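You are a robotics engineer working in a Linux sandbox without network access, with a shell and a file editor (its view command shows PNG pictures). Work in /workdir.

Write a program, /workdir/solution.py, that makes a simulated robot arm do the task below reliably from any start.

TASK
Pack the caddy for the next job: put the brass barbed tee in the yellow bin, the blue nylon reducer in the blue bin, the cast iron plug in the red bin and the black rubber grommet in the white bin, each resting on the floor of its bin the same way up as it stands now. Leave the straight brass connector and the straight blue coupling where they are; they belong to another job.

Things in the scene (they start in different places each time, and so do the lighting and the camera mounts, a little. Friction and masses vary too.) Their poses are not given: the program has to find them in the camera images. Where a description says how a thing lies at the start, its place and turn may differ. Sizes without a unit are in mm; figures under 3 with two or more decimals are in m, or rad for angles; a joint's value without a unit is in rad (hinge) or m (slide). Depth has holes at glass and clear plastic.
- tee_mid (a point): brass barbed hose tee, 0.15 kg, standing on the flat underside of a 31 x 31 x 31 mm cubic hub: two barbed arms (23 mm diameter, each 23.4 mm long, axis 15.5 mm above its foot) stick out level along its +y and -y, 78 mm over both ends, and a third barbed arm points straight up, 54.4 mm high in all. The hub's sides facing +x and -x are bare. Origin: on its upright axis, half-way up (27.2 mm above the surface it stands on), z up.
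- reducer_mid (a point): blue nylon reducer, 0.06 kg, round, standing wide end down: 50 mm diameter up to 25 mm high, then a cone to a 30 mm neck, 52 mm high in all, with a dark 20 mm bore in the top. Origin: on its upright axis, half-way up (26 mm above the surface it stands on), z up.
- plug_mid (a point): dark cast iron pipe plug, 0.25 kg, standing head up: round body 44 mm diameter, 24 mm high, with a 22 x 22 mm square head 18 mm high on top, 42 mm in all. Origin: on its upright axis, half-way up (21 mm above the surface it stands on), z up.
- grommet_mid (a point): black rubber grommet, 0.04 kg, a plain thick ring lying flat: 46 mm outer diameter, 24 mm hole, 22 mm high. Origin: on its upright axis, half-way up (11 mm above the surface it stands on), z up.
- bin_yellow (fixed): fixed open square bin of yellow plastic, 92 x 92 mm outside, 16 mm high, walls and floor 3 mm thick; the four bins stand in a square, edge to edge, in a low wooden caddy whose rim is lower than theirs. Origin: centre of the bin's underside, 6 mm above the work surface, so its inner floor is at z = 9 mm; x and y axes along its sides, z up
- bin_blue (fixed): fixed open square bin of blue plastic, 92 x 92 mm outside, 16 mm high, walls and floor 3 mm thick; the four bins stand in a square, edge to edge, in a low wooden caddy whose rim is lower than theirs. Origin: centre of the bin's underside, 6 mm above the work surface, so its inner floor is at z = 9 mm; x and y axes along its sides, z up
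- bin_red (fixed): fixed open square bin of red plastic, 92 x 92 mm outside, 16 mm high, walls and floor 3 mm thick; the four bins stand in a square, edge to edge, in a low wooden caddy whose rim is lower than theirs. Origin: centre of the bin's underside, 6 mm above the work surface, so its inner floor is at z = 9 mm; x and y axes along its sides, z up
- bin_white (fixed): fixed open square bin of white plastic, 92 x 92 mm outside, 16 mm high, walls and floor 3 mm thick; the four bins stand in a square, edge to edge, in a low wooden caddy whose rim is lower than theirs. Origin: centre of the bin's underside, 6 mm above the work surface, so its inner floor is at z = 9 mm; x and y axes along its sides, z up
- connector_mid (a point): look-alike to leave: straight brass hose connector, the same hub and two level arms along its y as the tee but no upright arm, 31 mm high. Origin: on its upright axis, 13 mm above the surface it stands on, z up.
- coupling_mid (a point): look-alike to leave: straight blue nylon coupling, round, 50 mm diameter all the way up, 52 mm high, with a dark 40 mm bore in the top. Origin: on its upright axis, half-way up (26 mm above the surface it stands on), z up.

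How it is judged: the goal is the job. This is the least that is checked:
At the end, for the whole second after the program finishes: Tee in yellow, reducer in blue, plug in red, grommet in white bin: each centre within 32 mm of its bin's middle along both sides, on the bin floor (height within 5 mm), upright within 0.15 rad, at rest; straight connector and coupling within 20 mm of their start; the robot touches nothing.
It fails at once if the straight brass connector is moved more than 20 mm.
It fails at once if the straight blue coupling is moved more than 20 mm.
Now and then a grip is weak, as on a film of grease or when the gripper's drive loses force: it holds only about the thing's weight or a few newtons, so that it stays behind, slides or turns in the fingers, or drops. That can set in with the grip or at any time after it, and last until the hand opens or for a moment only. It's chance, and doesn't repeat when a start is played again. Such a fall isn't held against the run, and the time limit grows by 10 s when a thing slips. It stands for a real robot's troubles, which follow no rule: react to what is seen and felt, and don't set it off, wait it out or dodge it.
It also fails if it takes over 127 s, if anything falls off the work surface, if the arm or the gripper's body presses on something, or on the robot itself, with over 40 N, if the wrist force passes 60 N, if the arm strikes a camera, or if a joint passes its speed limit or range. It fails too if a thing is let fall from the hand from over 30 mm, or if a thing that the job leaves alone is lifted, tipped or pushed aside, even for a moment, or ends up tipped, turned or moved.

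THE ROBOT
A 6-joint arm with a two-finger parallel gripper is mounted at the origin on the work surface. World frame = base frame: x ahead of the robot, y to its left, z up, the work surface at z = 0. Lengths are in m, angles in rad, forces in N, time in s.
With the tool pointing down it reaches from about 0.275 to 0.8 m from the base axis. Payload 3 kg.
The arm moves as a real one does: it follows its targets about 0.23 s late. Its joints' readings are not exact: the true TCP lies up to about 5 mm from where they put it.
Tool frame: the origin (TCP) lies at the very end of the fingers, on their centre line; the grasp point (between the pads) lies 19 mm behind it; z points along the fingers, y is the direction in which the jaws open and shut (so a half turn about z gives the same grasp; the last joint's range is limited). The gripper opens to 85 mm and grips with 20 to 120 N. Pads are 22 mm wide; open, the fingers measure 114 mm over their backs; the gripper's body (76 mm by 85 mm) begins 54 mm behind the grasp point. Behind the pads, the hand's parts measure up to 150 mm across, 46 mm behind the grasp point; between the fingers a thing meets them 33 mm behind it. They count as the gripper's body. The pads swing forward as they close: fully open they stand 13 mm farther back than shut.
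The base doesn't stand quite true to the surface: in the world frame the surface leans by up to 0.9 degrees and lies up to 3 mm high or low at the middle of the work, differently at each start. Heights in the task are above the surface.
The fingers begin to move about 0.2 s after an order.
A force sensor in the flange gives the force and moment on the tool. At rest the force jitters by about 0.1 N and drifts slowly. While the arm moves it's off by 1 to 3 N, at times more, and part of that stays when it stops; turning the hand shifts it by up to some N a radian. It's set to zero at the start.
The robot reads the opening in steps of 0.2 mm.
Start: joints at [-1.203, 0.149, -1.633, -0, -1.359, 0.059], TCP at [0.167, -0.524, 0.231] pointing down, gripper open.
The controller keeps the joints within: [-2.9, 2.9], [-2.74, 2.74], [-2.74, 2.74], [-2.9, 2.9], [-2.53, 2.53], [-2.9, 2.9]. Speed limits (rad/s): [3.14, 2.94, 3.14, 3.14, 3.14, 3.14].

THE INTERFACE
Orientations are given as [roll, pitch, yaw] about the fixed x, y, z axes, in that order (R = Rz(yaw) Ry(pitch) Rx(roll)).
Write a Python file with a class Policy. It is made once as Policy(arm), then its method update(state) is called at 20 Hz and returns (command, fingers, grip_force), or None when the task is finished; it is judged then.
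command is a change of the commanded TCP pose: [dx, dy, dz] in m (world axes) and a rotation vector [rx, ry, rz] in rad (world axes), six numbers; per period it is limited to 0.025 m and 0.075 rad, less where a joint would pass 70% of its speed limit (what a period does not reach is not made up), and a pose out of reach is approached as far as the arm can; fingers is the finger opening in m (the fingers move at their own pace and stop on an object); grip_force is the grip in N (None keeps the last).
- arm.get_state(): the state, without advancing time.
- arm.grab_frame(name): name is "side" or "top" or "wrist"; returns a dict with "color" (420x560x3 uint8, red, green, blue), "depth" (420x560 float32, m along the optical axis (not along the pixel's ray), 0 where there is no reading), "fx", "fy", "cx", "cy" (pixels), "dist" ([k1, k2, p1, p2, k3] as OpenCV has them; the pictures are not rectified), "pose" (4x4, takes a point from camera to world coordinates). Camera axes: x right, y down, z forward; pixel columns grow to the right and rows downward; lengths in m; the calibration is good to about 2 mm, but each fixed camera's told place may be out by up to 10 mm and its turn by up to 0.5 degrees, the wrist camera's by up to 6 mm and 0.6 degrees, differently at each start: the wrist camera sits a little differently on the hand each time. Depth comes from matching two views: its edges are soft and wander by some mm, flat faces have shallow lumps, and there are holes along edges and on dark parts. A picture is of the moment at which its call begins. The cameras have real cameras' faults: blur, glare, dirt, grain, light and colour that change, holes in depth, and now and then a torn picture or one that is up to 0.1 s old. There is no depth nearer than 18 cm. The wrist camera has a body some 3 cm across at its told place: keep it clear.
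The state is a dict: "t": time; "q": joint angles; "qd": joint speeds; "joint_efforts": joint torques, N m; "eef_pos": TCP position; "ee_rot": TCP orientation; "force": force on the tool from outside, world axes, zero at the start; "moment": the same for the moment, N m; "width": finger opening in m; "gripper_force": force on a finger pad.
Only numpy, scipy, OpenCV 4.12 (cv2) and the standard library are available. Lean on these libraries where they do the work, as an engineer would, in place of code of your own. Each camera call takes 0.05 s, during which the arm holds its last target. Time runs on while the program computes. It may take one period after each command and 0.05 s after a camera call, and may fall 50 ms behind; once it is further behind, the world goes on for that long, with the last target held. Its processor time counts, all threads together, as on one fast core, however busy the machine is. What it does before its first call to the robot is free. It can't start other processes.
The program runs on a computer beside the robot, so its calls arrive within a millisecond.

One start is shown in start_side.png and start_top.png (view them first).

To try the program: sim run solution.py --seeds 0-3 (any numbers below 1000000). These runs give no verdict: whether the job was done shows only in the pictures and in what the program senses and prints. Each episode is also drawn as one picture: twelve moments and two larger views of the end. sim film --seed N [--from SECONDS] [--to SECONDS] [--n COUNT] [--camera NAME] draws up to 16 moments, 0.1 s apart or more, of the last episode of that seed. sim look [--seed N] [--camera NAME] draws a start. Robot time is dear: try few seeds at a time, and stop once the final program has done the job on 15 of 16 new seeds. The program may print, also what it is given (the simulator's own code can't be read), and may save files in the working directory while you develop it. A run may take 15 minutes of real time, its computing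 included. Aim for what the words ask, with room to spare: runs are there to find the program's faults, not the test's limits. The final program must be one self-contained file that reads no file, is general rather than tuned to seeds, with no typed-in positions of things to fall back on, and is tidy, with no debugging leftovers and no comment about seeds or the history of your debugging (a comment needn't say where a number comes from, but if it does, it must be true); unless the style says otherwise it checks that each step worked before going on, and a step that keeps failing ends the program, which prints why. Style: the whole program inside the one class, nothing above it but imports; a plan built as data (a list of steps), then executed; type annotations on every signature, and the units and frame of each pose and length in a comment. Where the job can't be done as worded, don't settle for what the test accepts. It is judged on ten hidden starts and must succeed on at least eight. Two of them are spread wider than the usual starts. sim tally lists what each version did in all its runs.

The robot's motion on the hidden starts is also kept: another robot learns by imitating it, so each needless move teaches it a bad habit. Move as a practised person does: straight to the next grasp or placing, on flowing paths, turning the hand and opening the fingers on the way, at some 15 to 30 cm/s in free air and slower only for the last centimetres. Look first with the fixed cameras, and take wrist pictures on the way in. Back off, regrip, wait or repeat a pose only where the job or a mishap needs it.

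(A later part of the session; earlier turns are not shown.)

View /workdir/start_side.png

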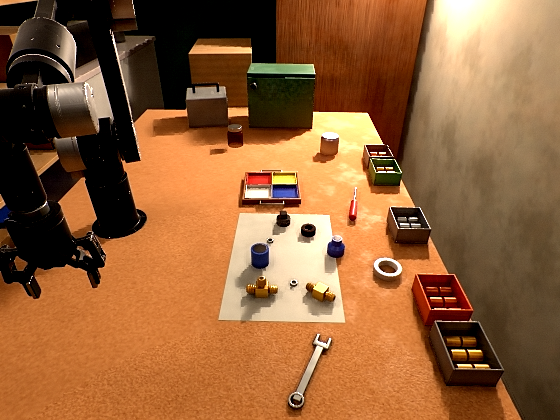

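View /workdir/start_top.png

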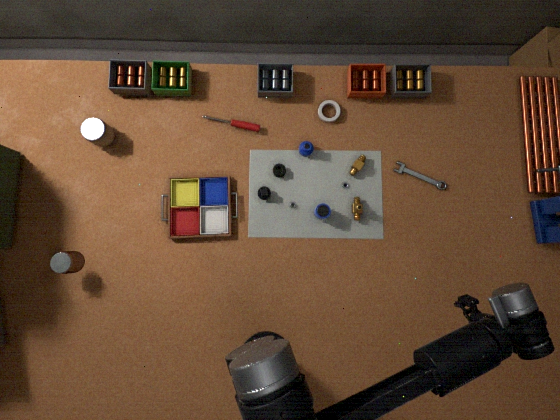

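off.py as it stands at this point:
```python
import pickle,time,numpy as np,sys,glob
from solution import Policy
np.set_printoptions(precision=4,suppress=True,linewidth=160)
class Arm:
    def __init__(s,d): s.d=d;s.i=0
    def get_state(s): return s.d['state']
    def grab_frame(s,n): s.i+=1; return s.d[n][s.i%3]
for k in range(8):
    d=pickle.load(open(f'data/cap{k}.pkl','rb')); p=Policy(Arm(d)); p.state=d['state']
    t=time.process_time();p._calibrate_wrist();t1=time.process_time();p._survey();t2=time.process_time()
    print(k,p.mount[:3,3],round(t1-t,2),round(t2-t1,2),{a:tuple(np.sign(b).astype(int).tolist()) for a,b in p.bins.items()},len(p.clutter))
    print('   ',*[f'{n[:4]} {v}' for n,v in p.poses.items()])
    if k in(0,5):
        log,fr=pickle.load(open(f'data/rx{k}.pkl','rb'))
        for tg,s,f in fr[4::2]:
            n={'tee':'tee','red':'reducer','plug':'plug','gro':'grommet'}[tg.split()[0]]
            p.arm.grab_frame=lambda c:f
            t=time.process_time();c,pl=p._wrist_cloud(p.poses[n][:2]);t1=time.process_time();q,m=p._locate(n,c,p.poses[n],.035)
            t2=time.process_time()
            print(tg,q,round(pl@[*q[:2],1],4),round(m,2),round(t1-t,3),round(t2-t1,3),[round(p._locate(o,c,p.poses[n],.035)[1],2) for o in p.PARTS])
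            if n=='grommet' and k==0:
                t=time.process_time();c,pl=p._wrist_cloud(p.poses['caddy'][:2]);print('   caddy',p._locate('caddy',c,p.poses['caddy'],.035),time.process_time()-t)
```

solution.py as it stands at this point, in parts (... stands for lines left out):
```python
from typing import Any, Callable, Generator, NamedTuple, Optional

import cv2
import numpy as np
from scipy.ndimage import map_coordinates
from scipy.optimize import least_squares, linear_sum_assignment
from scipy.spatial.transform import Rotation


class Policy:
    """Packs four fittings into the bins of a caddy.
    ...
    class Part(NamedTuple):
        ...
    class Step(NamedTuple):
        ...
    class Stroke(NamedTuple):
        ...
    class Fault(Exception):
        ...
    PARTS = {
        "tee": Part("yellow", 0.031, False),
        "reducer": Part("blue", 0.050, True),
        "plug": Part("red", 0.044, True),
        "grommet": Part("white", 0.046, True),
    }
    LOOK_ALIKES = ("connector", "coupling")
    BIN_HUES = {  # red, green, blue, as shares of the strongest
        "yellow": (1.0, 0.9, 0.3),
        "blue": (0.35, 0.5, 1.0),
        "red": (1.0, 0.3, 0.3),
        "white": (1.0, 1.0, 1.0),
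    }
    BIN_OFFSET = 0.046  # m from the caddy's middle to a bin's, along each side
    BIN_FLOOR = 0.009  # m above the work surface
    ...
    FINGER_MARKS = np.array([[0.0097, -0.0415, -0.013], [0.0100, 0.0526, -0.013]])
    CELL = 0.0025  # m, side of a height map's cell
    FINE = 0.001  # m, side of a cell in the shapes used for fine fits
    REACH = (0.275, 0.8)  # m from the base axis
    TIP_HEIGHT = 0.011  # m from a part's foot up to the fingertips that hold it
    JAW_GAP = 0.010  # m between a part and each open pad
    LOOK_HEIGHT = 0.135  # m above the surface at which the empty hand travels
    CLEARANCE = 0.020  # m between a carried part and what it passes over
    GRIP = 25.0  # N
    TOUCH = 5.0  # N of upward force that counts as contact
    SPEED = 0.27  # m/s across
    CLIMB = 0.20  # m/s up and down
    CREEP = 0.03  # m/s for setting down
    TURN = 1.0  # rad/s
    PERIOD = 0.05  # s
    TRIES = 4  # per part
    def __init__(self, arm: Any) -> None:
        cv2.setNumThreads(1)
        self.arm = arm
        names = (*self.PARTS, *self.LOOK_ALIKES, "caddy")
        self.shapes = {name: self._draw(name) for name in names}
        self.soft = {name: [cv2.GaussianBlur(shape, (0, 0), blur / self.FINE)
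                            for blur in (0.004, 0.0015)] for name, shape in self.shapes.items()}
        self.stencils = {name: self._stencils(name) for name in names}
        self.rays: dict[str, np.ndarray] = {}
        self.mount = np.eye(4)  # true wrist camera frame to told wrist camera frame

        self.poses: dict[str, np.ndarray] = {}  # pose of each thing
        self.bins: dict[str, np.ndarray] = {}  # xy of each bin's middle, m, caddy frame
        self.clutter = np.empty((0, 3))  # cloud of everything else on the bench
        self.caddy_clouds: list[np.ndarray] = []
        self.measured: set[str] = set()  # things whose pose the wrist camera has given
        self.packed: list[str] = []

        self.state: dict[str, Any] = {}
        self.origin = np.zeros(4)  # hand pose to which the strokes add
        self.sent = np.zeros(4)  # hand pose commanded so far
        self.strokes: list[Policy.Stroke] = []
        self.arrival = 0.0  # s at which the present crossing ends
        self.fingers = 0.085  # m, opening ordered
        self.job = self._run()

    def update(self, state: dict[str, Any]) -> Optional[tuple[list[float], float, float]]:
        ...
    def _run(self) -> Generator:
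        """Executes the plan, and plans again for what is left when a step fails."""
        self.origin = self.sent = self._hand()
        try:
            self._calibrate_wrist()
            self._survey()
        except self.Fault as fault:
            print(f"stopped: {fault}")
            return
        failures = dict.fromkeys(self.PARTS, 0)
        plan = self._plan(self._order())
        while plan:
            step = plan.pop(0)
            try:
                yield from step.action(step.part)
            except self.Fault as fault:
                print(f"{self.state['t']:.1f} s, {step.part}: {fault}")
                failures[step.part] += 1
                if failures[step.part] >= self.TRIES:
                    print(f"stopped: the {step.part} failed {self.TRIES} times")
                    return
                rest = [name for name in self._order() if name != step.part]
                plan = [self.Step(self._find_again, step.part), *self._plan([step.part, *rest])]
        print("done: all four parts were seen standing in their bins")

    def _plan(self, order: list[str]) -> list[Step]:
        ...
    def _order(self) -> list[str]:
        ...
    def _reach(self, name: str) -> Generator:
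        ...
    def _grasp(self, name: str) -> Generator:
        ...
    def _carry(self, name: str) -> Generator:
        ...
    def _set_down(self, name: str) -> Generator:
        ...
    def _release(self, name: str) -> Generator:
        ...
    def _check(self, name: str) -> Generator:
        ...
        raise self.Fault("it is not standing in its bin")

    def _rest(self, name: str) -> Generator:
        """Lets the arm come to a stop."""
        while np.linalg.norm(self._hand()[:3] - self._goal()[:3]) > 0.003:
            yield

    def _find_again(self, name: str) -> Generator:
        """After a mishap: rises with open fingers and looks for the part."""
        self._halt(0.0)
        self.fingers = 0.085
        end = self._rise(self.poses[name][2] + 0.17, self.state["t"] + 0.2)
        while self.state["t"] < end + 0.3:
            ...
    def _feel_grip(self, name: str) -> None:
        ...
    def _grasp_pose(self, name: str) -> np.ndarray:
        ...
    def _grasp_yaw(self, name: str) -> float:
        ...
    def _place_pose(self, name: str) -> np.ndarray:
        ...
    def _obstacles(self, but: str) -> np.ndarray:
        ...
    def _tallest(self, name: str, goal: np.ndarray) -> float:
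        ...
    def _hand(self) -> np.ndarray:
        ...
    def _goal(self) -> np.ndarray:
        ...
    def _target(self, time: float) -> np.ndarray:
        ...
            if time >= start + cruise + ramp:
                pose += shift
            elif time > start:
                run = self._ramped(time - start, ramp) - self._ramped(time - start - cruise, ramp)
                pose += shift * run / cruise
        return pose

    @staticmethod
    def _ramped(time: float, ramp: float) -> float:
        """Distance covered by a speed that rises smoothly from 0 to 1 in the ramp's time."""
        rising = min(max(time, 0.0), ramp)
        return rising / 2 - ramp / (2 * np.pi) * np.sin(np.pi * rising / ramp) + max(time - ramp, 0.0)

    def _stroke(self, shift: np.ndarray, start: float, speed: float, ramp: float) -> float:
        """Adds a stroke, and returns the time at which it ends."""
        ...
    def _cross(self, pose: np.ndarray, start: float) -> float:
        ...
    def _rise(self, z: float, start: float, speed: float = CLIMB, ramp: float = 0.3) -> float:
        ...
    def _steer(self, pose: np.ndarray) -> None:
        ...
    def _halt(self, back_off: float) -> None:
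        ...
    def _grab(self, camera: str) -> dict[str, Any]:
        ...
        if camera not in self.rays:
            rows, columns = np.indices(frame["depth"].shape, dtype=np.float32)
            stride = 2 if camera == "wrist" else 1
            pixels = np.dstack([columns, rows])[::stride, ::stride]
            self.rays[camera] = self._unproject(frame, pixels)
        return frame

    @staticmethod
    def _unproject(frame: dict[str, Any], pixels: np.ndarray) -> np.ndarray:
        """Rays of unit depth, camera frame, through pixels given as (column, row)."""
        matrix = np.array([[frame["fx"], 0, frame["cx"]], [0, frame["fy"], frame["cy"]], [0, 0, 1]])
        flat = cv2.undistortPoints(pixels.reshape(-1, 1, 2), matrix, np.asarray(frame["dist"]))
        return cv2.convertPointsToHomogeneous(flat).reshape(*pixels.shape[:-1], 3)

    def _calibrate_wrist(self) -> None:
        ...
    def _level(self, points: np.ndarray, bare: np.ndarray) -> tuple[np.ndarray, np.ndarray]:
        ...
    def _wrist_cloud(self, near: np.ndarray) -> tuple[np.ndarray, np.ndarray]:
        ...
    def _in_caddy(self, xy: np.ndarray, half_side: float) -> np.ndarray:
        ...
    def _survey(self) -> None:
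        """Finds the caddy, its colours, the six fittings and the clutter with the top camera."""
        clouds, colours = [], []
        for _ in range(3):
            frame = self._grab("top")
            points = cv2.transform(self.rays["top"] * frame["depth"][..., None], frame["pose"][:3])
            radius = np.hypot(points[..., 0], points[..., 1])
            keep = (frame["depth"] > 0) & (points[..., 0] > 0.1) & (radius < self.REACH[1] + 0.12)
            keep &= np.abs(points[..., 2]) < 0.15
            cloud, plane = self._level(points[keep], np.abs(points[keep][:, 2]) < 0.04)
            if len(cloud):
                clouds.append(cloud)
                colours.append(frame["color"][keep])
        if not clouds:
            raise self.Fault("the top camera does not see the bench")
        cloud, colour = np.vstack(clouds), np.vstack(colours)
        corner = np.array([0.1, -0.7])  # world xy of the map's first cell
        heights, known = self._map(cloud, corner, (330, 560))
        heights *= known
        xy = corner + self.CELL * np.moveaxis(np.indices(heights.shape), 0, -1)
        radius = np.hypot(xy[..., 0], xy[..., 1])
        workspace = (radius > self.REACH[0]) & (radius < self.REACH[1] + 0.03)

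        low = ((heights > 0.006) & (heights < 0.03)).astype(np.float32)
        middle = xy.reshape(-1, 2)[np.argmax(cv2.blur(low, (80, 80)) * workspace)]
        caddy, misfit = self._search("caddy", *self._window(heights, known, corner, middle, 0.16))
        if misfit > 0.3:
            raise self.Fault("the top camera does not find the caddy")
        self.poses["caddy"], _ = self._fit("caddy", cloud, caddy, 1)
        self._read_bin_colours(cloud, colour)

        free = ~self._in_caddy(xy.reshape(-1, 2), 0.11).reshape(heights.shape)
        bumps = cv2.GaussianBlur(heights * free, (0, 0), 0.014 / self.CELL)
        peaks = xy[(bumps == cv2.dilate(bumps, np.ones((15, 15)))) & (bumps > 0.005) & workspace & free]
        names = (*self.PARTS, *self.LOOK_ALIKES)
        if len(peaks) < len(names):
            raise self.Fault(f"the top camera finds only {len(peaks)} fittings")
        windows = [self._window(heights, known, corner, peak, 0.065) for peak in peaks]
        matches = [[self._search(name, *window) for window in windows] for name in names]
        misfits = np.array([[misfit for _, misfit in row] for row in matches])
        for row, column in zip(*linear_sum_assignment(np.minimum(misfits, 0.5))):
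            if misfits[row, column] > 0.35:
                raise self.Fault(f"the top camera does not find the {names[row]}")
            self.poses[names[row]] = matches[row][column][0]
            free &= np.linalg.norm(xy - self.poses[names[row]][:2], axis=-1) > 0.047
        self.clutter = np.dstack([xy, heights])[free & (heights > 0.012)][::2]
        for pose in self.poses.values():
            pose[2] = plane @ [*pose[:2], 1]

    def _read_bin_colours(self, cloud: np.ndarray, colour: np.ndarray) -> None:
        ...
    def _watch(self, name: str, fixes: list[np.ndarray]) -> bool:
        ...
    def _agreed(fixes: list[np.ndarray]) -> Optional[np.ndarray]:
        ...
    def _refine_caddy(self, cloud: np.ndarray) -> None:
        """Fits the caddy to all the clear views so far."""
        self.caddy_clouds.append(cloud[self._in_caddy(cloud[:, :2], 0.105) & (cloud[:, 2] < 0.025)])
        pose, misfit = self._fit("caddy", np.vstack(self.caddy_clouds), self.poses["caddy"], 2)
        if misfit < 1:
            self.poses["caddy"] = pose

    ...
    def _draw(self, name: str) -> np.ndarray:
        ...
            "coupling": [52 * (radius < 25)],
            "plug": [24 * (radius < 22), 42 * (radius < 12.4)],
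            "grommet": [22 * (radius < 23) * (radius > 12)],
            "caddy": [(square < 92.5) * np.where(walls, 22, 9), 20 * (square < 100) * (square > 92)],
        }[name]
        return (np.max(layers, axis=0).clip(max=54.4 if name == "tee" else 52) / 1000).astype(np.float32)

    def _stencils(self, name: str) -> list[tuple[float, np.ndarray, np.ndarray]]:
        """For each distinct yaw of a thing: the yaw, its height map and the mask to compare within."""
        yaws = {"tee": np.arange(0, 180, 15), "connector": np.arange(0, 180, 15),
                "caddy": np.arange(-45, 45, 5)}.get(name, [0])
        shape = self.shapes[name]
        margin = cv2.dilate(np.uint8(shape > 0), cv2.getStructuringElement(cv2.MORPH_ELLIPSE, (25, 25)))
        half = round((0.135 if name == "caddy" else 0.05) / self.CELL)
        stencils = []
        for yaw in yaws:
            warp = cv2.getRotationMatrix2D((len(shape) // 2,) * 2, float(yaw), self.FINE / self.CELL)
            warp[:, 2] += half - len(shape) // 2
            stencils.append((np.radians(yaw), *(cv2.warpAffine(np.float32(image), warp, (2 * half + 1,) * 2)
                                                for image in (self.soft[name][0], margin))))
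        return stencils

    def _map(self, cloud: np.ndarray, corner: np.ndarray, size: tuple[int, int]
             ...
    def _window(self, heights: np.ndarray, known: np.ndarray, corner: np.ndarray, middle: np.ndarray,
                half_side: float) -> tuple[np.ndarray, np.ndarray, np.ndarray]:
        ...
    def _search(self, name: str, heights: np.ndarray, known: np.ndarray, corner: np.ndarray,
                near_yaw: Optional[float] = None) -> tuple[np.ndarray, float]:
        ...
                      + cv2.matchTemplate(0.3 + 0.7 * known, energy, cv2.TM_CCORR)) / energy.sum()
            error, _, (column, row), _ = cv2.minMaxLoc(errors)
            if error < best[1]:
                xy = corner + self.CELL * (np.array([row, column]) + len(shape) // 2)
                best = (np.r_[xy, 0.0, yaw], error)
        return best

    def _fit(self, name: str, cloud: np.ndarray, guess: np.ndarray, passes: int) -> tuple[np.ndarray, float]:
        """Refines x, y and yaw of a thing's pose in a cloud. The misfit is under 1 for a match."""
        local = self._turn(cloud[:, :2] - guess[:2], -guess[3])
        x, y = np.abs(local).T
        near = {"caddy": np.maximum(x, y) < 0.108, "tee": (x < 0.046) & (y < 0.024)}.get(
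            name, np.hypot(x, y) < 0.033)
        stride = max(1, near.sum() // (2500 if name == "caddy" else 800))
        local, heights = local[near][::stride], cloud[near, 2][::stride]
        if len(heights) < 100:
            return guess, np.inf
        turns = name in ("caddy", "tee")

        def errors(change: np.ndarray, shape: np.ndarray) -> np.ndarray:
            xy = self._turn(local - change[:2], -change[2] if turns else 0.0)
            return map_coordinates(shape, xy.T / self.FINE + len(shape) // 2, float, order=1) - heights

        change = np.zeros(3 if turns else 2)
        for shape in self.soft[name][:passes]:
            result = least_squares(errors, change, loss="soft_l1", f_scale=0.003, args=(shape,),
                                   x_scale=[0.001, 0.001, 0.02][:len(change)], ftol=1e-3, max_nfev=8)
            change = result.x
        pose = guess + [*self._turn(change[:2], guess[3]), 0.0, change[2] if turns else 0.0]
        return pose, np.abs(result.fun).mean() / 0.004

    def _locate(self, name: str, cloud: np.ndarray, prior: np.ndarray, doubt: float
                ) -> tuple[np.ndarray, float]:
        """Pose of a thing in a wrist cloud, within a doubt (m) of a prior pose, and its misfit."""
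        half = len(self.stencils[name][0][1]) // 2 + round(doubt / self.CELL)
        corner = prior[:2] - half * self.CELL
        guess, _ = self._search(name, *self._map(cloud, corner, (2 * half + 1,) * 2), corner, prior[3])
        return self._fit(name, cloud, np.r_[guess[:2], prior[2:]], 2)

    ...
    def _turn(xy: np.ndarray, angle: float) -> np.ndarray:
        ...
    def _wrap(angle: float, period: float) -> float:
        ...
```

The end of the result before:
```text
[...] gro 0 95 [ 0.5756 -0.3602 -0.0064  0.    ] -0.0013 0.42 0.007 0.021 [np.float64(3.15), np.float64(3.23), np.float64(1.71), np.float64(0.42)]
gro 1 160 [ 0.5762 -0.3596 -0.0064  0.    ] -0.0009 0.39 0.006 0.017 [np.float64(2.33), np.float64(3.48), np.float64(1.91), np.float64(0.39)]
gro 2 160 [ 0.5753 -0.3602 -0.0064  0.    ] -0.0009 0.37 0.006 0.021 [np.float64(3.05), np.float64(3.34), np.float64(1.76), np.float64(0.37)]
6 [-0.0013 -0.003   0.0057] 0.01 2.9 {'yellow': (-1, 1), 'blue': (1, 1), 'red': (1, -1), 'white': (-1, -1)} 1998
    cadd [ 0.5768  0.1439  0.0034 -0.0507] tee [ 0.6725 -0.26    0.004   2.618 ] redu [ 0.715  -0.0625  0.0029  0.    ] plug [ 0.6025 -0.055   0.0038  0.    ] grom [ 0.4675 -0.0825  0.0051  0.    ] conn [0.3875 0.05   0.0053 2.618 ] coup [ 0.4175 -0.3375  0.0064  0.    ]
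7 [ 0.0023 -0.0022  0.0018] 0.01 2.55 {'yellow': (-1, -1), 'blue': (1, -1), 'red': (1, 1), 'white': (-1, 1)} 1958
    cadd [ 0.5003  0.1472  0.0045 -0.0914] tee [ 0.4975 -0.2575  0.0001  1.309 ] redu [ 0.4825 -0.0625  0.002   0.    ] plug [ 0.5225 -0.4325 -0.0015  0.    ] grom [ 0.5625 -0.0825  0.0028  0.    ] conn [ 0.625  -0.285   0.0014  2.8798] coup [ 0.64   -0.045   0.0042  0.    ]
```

```bash
cd /workdir; cat > prof.py <<'E'
import pickle,cProfile,pstats
from solution import Policy
class Arm:
    def __init__(s,d): s.d=d;s.i=0
    def get_state(s): return s.d['state']
    def grab_frame(s,n): s.i+=1; return s.d[n][s.i%3]
d=pickle.load(open(f'data/cap0.pkl','rb')); p=Policy(Arm(d)); p.state=d['state'];p._calibrate_wrist()
cProfile.run('p._survey()','/tmp/p');pstats.Stats('/tmp/p').sort_stats('tottime').print_stats(12)
log,fr=pickle.load(open(f'data/rx0.pkl','rb'));f=fr[4][2];p.arm.grab_frame=lambda c:f
def g():
  for i in range(10): c,pl=p._wrist_cloud(p.poses['tee'][:2]);p._locate('tee',c,p.poses['tee'],.035)
cProfile.run('g()','/tmp/p');pstats.Stats('/tmp/p').sort_stats('cumtime').print_stats(14)
E
OPENBLAS_NUM_THREADS=1 python3 prof.py | cut -c1-150 | grep -v '^$'; uptime
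```

```text
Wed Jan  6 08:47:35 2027    /tmp/p
         10169 function calls (10117 primitive calls) in 3.793 seconds
   Ordered by: internal time
   List reduced from 255 to 12 due to restriction <12>
   ncalls  tottime  percall  cumtime  percall filename:lineno(function)
      978    2.988    0.003    2.988    0.003 {matchTemplate}
        1    0.205    0.205    0.242    0.242 /workdir/solution.py:597(_map)
        1    0.113    0.113    3.791    3.791 /workdir/solution.py:466(_survey)
       67    0.079    0.001    3.115    0.046 /workdir/solution.py:615(_search)
        1    0.035    0.035    0.035    0.035 {undistortPoints}
       79    0.033    0.000    0.033    0.000 {method 'astype' of 'numpy.ndarray' objects}
      421    0.023    0.000    0.023    0.000 {method 'reduce' of 'numpy.ufunc' objects}
        3    0.020    0.007    0.044    0.015 /workdir/solution.py:437(_level)
       21    0.014    0.001    0.020    0.001 /workdir/solution.py:666(_turn)
      326    0.013    0.000    0.013    0.000 {minMaxLoc}
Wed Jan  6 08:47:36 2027    /tmp/p
         55094 function calls (54994 primitive calls) in 0.870 seconds
   Ordered by: cumulative time
   List reduced from 227 to 14 due to restriction <14>
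   ncalls  tottime  percall  cumtime  percall filename:lineno(function)
        1    0.000    0.000    0.870    0.870 {built-in method builtins.exec}
        1    0.000    0.000    0.870    0.870 <string>:1(<module>)
        1    0.000    0.000    0.870    0.870 /workdir/prof.py:10(g)
       10    0.001    0.000    0.747    0.075 /workdir/solution.py:658(_locate)
       10    0.009    0.001    0.403    0.040 /workdir/solution.py:615(_search)
       90    0.388    0.004    0.388    0.004 {matchTemplate}
       10    0.024    0.002    0.318    0.032 /workdir/solution.py:634(_fit)
       10    0.045    0.005    0.122    0.012 /workdir/solution.py:452(_wrist_cloud)
 08:47:37 up 21 min,  0 users,  load average: 0.46, 0.41, 0.44
```

```bash
cd /workdir; cat > ed.py <<'E'
import re
s=open('solution.py').read()
def between(a,b,new):
    global s
    i=s.index(a); j=s.index(b,i); s=s[:i]+new+s[j:]
def rep(a,b):
    global s
    assert s.count(a)==1,(a,s.count(a)); s=s.replace(a,b)
E
cat > e1.py <<'E'
exec(open('ed.py').read())
rep("from scipy.ndimage","from scipy import fft\nfrom scipy.ndimage")
between("        self.soft = {","        self.stencils =",'''        self.soft = {name: {camera: cv2.GaussianBlur(shape, (0, 0), blur / self.FINE)
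                            for camera, blur in self.BLUR.items()} for name, shape in self.shapes.items()}
''')
rep("    REACH =",'    BLUR = {"top": 0.004, "wrist": 0.002}  # m, softness of edges in depth\n    REACH =')
between("    def _stencils(","    def _fit(",'''    def _stencils(self, name: str) -> tuple[np.ndarray, np.ndarray]:
        """A thing's distinct yaws, and for each the spectra that `_search` correlates with."""
        yaws = {"tee": range(0, 180, 12), "connector": range(0, 180, 12),
                "caddy": range(-45, 45, 5)}.get(name, [0])  # degrees
        side = 144 if name == "caddy" else 72  # cells
        shape, middle = self.soft[name]["top"], len(self.shapes[name]) // 2
        margin = cv2.dilate(np.float32(self.shapes[name] > 0),
                            cv2.getStructuringElement(cv2.MORPH_ELLIPSE, (25, 25)))
        layers = []
        for yaw in yaws:
            warp = cv2.getRotationMatrix2D((middle, middle), yaw, self.FINE / self.CELL)
            warp[:, 2] += side // 2 - middle
            heights, mask = (cv2.warpAffine(image, warp, (side, side)) for image in (shape, margin))
            terms = np.array([mask, -2 * mask * heights, mask * heights ** 2])
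            layers.append(fft.ifftshift(terms / terms[2].sum(), axes=(1, 2)))
        return np.radians(yaws), fft.rfft2(np.array(layers)).conj()

    def _map(self, cloud: np.ndarray, middle: np.ndarray, side: int, cell: float = CELL
             ) -> tuple[np.ndarray, np.ndarray]:
        """Square height map, m, of a cloud round a world xy, and which of its cells are known.
        The side is in cells, the cell in m."""
        rows, columns = (np.rint((cloud[:, axis] - middle[axis]) / cell).astype(np.int32) + side // 2
                         for axis in (0, 1))
        inside = (rows >= 0) & (rows < side) & (columns >= 0) & (columns < side)
        index = rows[inside] * side + columns[inside]
        count, total = (cv2.GaussianBlur(np.float32(np.bincount(index, weights, side ** 2)).reshape(side, side),
                                         (0, 0), 0.8) for weights in (None, cloud[inside, 2]))
        known = np.float32(count > 0.1)
        return known * total / (count + 1e-6), known

    def _search(self, names: tuple[str, ...], cloud: np.ndarray, middle: np.ndarray, doubt: float
                ) -> list[tuple[np.ndarray, float]]:
        """For each thing, its best pose within a doubt (m) of a world xy, and the share of its
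        shape that the cloud contradicts there. Unseen cells count a little against it."""
        side = self.stencils[names[0]][1].shape[-2]
        heights, known = self._map(cloud, middle, side)
        scene = fft.rfft2(np.array([heights ** 2, heights, 0.3 + 0.7 * known]))
        half = round(doubt / self.CELL)
        near = slice(side // 2 - half, side // 2 + half + 1)
        matches = []
        for name in names:
            yaws, spectra = self.stencils[name]
            errors = fft.irfft2((spectra * scene).sum(1))[:, near, near]
            turn, *cells = np.unravel_index(errors.argmin(), errors.shape)
            matches.append((np.r_[middle + (np.array(cells) - half) * self.CELL, 0.0, yaws[turn]], errors.min()))
        return matches

''')
rep("guess: np.ndarray, passes: int)","guess: np.ndarray, camera: str)")
between("        def errors(","        pose = guess +",'''        shape = self.soft[name][camera]

        def errors(change: np.ndarray) -> np.ndarray:
            xy = self._turn(local - change[:2], -change[2] if turns else 0.0)
            return map_coordinates(shape, xy.T / self.FINE + len(shape) // 2, float, order=1) - heights

        scales = [0.001, 0.001, 0.02] if turns else [0.001, 0.001]
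        result = least_squares(errors, np.zeros(len(scales)), loss="soft_l1", f_scale=0.003,
                               x_scale=scales, ftol=1e-3, max_nfev=10)
        change = result.x
''')
rep('''"tee")

        shape =''','''"tee")
        shape =''')
between("        half = len(self.stencils[name][0][1])","    @staticmethod\n    def _turn",'''        (guess, contradicted), = self._search((name,), cloud, prior[:2], doubt)
        if contradicted > 0.25:
            return prior, np.inf
        yaw = prior[3] + self._wrap(guess[3] - prior[3], np.pi / 2 if name == "caddy" else np.pi)
        return self._fit(name, cloud, np.r_[guess[:2], prior[2], yaw], "wrist")

''')
rep('self.poses["caddy"], 2)','self.poses["caddy"], "wrist")')
between("        corner = np.array([0.1, -0.7])","        for pose in self.poses.values():",'''        cell, side, middle = 0.005, 340, np.zeros(2)  # a map of all the arm can reach
        heights, _ = self._map(cloud, middle, side, cell)
        xy = cell * (np.moveaxis(np.indices(heights.shape), 0, -1) - side // 2)
        radius = np.hypot(xy[..., 0], xy[..., 1])
        workspace = (radius > self.REACH[0]) & (radius < self.REACH[1] + 0.03)

        low = np.float32((heights > 0.006) & (heights < 0.03))
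        middle = xy.reshape(-1, 2)[np.argmax(cv2.blur(low, (40, 40)) * workspace)]
        (caddy, misfit), = self._search(("caddy",), cloud, middle, 0.035)
        if misfit > 0.3:
            raise self.Fault("the top camera does not find the caddy")
        self.poses["caddy"], _ = self._fit("caddy", cloud, caddy, "top")
        self._read_bin_colours(cloud, colour)

        free = ~self._in_caddy(xy.reshape(-1, 2), 0.11).reshape(heights.shape)
        bumps = cv2.GaussianBlur(heights * free, (0, 0), 0.014 / cell)
        peaks = xy[(bumps == cv2.dilate(bumps, np.ones((9, 9)))) & (bumps > 0.005) & workspace & free]
        names = (*self.PARTS, *self.LOOK_ALIKES)
        if len(peaks) < len(names):
            raise self.Fault(f"the top camera finds only {len(peaks)} fittings")
        matches = [self._search(names, cloud, peak, 0.015) for peak in peaks]
        misfits = np.array([[misfit for _, misfit in row] for row in matches])
        for row, column in zip(*linear_sum_assignment(np.minimum(misfits, 0.5))):
            if misfits[row, column] > 0.35:
                raise self.Fault(f"the top camera does not find the {names[column]}")
            self.poses[names[column]] = matches[row][column][0]
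            free &= np.linalg.norm(xy - self.poses[names[column]][:2], axis=-1) > 0.047
        self.clutter = np.dstack([xy, heights])[free & (heights > 0.012)]
''')
open('solution.py','w').write(s)
E
python3 e1.py; sed -i "s/\[round(p._locate(o,c,p.poses\[n\],.035)\[1\],2) for o in p.PARTS\]/np.array([p._locate(o,c,p.poses[n],.035)[1] for o in p.PARTS]),np.array([m for _,m in p._search(tuple(p.PARTS),c,p.poses[n][:2],.035)])/" off.py;  OPENBLAS_NUM_THREADS=1 python3 off.py
cat > dev.py <<'E'
import sys,os,pickle,time,numpy as np,cv2
sys.path.insert(0,'/workdir')
import solution
np.set_printoptions(precision=4,suppress=True,linewidth=160)
class Tap:
    def __init__(s,arm,o): s.a=arm;s.o=o;s.n=0
    def get_state(s): return s.a.get_state()
    def grab_frame(s,n):
        st=s.a.get_state();f=s.a.grab_frame(n)
        s.o.frames.append((n,st,f,{k:v.copy() for k,v in s.o.poses.items()})); return f
class Policy(solution.Policy):
    def __init__(s,arm):
        s.frames=[];s.log=[];s.notes=[];super().__init__(Tap(arm,s))
        for n in ('_reach','_grasp','_carry','_set_down','_release','_check','_find_again'):
            setattr(s,n,s.wrap(n,getattr(s,n)))
    def wrap(s,n,f):
        def g(name):
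            s.notes.append(f"{s.state['t']:.2f} {n} {name} hand {s._hand()} w {s.state['width']:.4f}"); s.phase=n+' '+name
            yield from f(name)
        return g
    phase=''
    def _locate(s,name,*a,**k):
        r=super()._locate(name,*a,**k); s.notes.append(f"   {s.state['t']:.2f} loc {name} {r[0]} {r[1]:.2f} hand {s._hand()}"); return r
    def update(s,st):
        r=super().update(st); s.log.append((st,s.sent.copy(),s.fingers,s.phase))
        if r is None or st['t']>120:
            d=f'/workdir/runs/{len(os.listdir("/workdir/runs")):03d}';os.makedirs(d)
            pickle.dump((s.log,s.mount,s.poses,s.bins),open(d+'/log.pkl','wb'))
            open(d+'/notes.txt','w').write('\n'.join(s.notes)+'\n')
            for i,f in enumerate(s.frames): pickle.dump(f,open(f'{d}/f{i:03d}.pkl','wb'))
            print(d); return None
        return r
E
mkdir -p runs; rm data/ex?.pkl; df -h /workdir
```

```text
0 [-0.0012 -0.0053  0.0021] 0.02 0.64 {'yellow': (1, -1), 'blue': (1, 1), 'red': (-1, 1), 'white': (-1, -1)} 911
    cadd [ 0.5544  0.2402  0.0102 -0.1997] tee [ 0.445  -0.235   0.0057  1.6755] grom [0.465  0.085  0.0089 0.    ] coup [ 0.5025 -0.325   0.0046  0.    ] conn [ 0.58   -0.13    0.0063  1.2566] redu [ 0.6425 -0.3275  0.0041  0.    ] plug [ 0.7175 -0.0375  0.0068  0.    ]
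tee 0 160 [ 0.4447 -0.2368  0.0057  1.6597] 0.0027 0.53 0.014 0.019 [0.5311 1.8691    inf    inf] [0.0383 0.1823 0.3076 1.169 ]
tee 0 125 [ 0.4439 -0.2369  0.0057  1.6668] 0.0028 0.61 0.015 0.018 [0.6101 1.7744    inf    inf] [0.0535 0.1795 0.3264 0.9128]
tee 0 95 [ 0.4436 -0.2371  0.0057  1.673 ] 0.0028 0.59 0.015 0.017 [0.5862 1.8104    inf    inf] [0.0621 0.2022 0.3272 1.0759]
red 0 160 [ 0.6429 -0.3286  0.0041  0.    ] 0.0027 0.64 0.013 0.013 [   inf 0.6426    inf    inf] [0.3225 0.0389 0.4339 1.1175]
red 0 125 [ 0.6427 -0.329   0.0041  0.    ] 0.0026 0.69 0.013 0.013 [  inf 0.689   inf   inf] [0.306  0.0398 0.4407 0.9351]
red 0 95 [ 0.6426 -0.3295  0.0041  0.    ] 0.0026 0.71 0.016 0.017 [   inf 0.7133    inf    inf] [0.3184 0.0485 0.4655 0.9555]
red 1 160 [ 0.6417 -0.3295  0.0041  0.    ] 0.0027 0.67 0.012 0.014 [  inf 0.673   inf   inf] [0.3201 0.0369 0.4509 1.2806]
red 2 160 [ 0.644  -0.3298  0.0041  0.    ] 0.0028 0.69 0.014 0.013 [   inf 0.6878    inf    inf] [0.3104 0.0379 0.43   1.1856]
plug 0 160 [ 0.7152 -0.0341  0.0068  0.    ] 0.005 0.63 0.014 0.017 [1.878  1.4299 0.634     inf] [0.1978 0.0766 0.0568 1.0635]
plug 0 125 [ 0.715  -0.0346  0.0068  0.    ] 0.005 0.66 0.014 0.021 [1.8531 1.3799 0.6634    inf] [0.1923 0.0736 0.0653 1.065 ]
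plug 0 95 [ 0.7149 -0.0351  0.0068  0.    ] 0.005 0.71 0.016 0.024 [1.8472 1.4172 0.7105    inf] [0.1888 0.0688 0.0626 1.0838]
plug 1 160 [ 0.7136 -0.0351  0.0068  0.    ] 0.0051 0.63 0.014 0.018 [1.8882 1.4929 0.6314    inf] [0.195  0.0778 0.0503 1.1248]
plug 2 160 [ 0.716  -0.0348  0.0068  0.    ] 0.005 0.6 0.014 0.019 [1.9034 1.4083 0.5962    inf] [0.2069 0.0781 0.0541 1.0755]
gro 0 160 [0.4608 0.0864 0.0089 0.    ] 0.0052 0.52 0.013 0.016 [  inf   inf   inf 0.521] [0.5917 0.4659 0.468  0.1088]
   caddy (array([ 0.5443,  0.2434,  0.0102, -0.1794]), np.float64(0.4642069168141234)) 0.06762834500000015
gro 0 125 [0.4608 0.0859 0.0089 0.    ] 0.0051 0.56 0.014 0.018 [  inf   inf   inf 0.559] [0.5563 0.4511 0.4614 0.1427]
   caddy (array([ 0.5443,  0.243 ,  0.0102, -0.179 ]), np.float64(0.489986927511795)) 0.044388860999999835
gro 0 95 [0.4609 0.0854 0.0089 0.    ] 0.0051 0.63 0.014 0.014 [   inf    inf    inf 0.6275] [0.5591 0.4312 0.4375 0.1644]
   caddy (array([ 0.5444,  0.2422,  0.0102, -0.1779]), np.float64(0.5210634454646862)) 0.052897011000000216
gro 1 160 [0.4601 0.0852 0.0089 0.    ] 0.0051 0.56 0.013 0.018 [  inf   inf   inf 0.556] [0.5712 0.4543 0.4571 0.1287]
   caddy (array([ 0.5453,  0.2414,  0.0102, -0.1739]), np.float64(0.5379242289468259)) 0.048323930000000015
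gro 2 160 [0.4624 0.0855 0.0089 0.    ] 0.0051 0.52 0.012 0.018 [   inf    inf    inf 0.5196] [0.5858 0.4488 0.4485 0.1144]
   caddy (array([ 0.5481,  0.2413,  0.0102, -0.1777]), np.float64(0.6233537022559273)) 0.03226301399999976
1 [ 0.0003 -0.0021  0.0036] 0.01 0.66 {'yellow': (1, -1), 'blue': (-1, -1), 'red': (1, 1), 'white': (-1, 1)} 1145
    cadd [0.4633 0.289  0.0002 0.0293] plug [ 0.4    -0.3175  0.0005  0.    ] conn [ 0.475  -0.16    0.0012  1.885 ] grom [ 0.5475 -0.1225  0.0021  0.    ] coup [ 0.6    -0.3125  0.0031  0.    ] tee [0.625  0.085  0.0027 0.    ] redu [ 0.705  -0.1125  0.0041  0.    ]
2 [ 0.0006  0.0008 -0.0028] 0.01 0.85 {'yellow': (-1, 1), 'blue': (-1, -1), 'red': (1, -1), 'white': (1, 1)} 1057
    cadd [ 0.5149  0.2336 -0.0054 -0.1719] tee [ 0.43   -0.03   -0.0039  1.2566] coup [ 0.4525 -0.32   -0.0036  0.    ] redu [ 0.4675 -0.125  -0.0041  0.    ] plug [ 0.495  -0.2125 -0.0042  0.    ] conn [ 0.555  -0.0075 -0.0053  2.0944] grom [ 0.68   -0.1675 -0.0063  0.    ]
3 [-0.0004 -0.0058 -0.0014] 0.02 0.94 {'yellow': (-1, 1), 'blue': (1, -1), 'red': (1, 1), 'white': (-1, -1)} 969
    cadd [ 0.5966  0.2287  0.006  -0.167 ] tee [ 0.4025 -0.365  -0.0021  0.    ] coup [ 0.48   -0.1425  0.001   0.    ] plug [ 0.51   -0.02    0.0026  0.    ] grom [ 0.615  -0.1825  0.0013  0.    ] conn [ 0.6675 -0.12    0.0024  2.0944] redu [0.685  0.     0.0039 0.    ]
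4 [ 0.0048 -0.0043  0.0006] 0.02 0.72 {'yellow': (-1, -1), 'blue': (1, -1), 'red': (-1, 1), 'white': (1, 1)} 979
    cadd [0.464  0.2763 0.006  0.1813] grom [ 0.43   -0.1375  0.0036  0.    ] conn [ 0.4475 -0.3925  0.0016  2.5133] tee [ 0.4775 -0.26    0.0021  0.4189] redu [0.54   0.0175 0.0031 0.    ] plug [ 0.64   -0.0275  0.0013  0.    ] coup [ 0.735  -0.0025  0.0001  0.    ]
5 [-0.0009  0.0034  0.0001] 0.01 0.93 {'yellow': (1, 1), 'blue': (-1, 1), 'red': (-1, -1), 'white': (1, -1)} 985
    cadd [ 0.5871  0.2493  0.0016 -0.0915] conn [ 0.4125 -0.025  -0.0021  2.7227] redu [ 0.44   -0.15   -0.0037  0.    ] tee [ 0.52   -0.25   -0.005   0.2094] plug [ 0.545  -0.0525 -0.0024  0.    ] grom [ 0.5675 -0.3575 -0.0064  0.    ] coup [ 0.6225 -0.1725 -0.0039  0.    ]
tee 0 160 [ 0.5255 -0.2512 -0.005   0.2252] 0.0003 0.51 0.012 0.017 [0.5092 1.7685    inf    inf] [0.044  0.1729 0.29   1.0715]
tee 0 125 [ 0.5254 -0.2514 -0.005   0.2325] 0.0 0.51 0.013 0.017 [0.5143 1.6687    inf    inf] [0.0511 0.1827 0.3049 1.0773]
tee 0 95 [ 0.5254 -0.2513 -0.005   0.2264] -0.0002 0.53 0.012 0.019 [0.5261 1.7485    inf    inf] [0.0437 0.1844 0.3155 1.0321]
red 0 160 [ 0.4477 -0.1489 -0.0037  0.    ] 0.0012 0.61 0.013 0.013 [  inf 0.607   inf   inf] [0.308  0.0318 0.3898 1.0847]
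red 0 125 [ 0.4477 -0.149  -0.0037  0.    ] 0.0009 0.61 0.013 0.013 [   inf 0.6105    inf    inf] [0.299  0.0363 0.3904 1.0427]
red 0 95 [ 0.4476 -0.1491 -0.0037  0.    ] 0.0007 0.67 0.015 0.016 [   inf 0.6651    inf    inf] [0.2833 0.0372 0.394  1.0417]
red 1 160 [ 0.4479 -0.1486 -0.0037  0.    ] 0.0011 0.67 0.013 0.012 [   inf 0.6736    inf    inf] [0.3298 0.0358 0.4618 1.0291]
red 2 160 [ 0.4476 -0.1486 -0.0037  0.    ] 0.0012 0.63 0.012 0.012 [   inf 0.6337    inf    inf] [0.275  0.0391 0.3623 1.0436]
plug 0 160 [ 0.5496 -0.0505 -0.0024  0.    ] 0.0027 0.55 0.013 0.016 [1.8072 1.4415 0.5493    inf] [0.1941 0.0919 0.0433 1.0613]
plug 0 125 [ 0.5494 -0.0507 -0.0024  0.    ] 0.0025 0.53 0.015 0.018 [1.7448 1.41   0.5325    inf] [0.1984 0.0857 0.0435 1.0385]
plug 0 95 [ 0.549  -0.0506 -0.0024  0.    ] 0.0022 0.55 0.013 0.019 [1.8665 1.3428 0.5529    inf] [0.1978 0.0851 0.042  0.8766]
plug 1 160 [ 0.5491 -0.0495 -0.0024  0.    ] 0.0027 0.52 0.014 0.017 [1.7058 1.4512 0.519     inf] [0.2029 0.0866 0.0458 1.1075]
plug 2 160 [ 0.5487 -0.0504 -0.0024  0.    ] 0.0026 0.55 0.013 0.013 [1.8587 1.5043 0.5475    inf] [0.1988 0.0936 0.0342 1.0246]
gro 0 160 [ 0.5756 -0.36   -0.0064  0.    ] -0.0008 0.41 0.013 0.014 [   inf    inf    inf 0.4102] [0.5866 0.472  0.4615 0.1013]
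gro 0 125 [ 0.5756 -0.3602 -0.0064  0.    ] -0.0011 0.47 0.012 0.018 [  inf   inf   inf 0.469] [0.5804 0.4476 0.4439 0.1138]
gro 0 95 [ 0.5756 -0.3602 -0.0064  0.    ] -0.0013 0.49 0.014 0.02 [   inf    inf    inf 0.4917] [0.5835 0.4549 0.4613 0.1298]
gro 1 160 [ 0.5761 -0.3597 -0.0064  0.    ] -0.0009 0.46 0.012 0.013 [   inf    inf    inf 0.4558] [0.5846 0.4662 0.4632 0.1061]
gro 2 160 [ 0.5753 -0.3601 -0.0064  0.    ] -0.0009 0.44 0.013 0.014 [   inf    inf    inf 0.4414] [0.5916 0.4698 0.4633 0.106 ]
6 [-0.0013 -0.003   0.0057] 0.01 0.52 {'yellow': (-1, 1), 'blue': (1, 1), 'red': (1, -1), 'white': (-1, -1)} 1052
    cadd [ 0.5768  0.1439  0.0034 -0.0507] conn [0.3875 0.05   0.0053 2.7227] coup [ 0.4175 -0.3375  0.0064  0.    ] grom [ 0.4675 -0.0825  0.0051  0.    ] plug [ 0.6025 -0.055   0.0038  0.    ] tee [ 0.6725 -0.26    0.004   2.7227] redu [ 0.715  -0.0625  0.0029  0.    ]
7 [ 0.0023 -0.0022  0.0018] 0.01 0.43 {'yellow': (-1, -1), 'blue': (1, -1), 'red': (1, 1), 'white': (-1, 1)} 1145
    cadd [ 0.5003  0.1472  0.0045 -0.0914] redu [ 0.4825 -0.0625  0.002   0.    ] tee [ 0.4975 -0.2575  0.0001  1.2566] plug [ 0.5225 -0.4325 -0.0015  0.    ] grom [ 0.5625 -0.0825  0.0028  0.    ] conn [ 0.625  -0.285   0.0014  2.9322] coup [ 0.64   -0.045   0.0042  0.    ]
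Filesystem      Size  Used Avail Use% Mounted on
/dev/vda        252G  2.0G   80G   3% /
```

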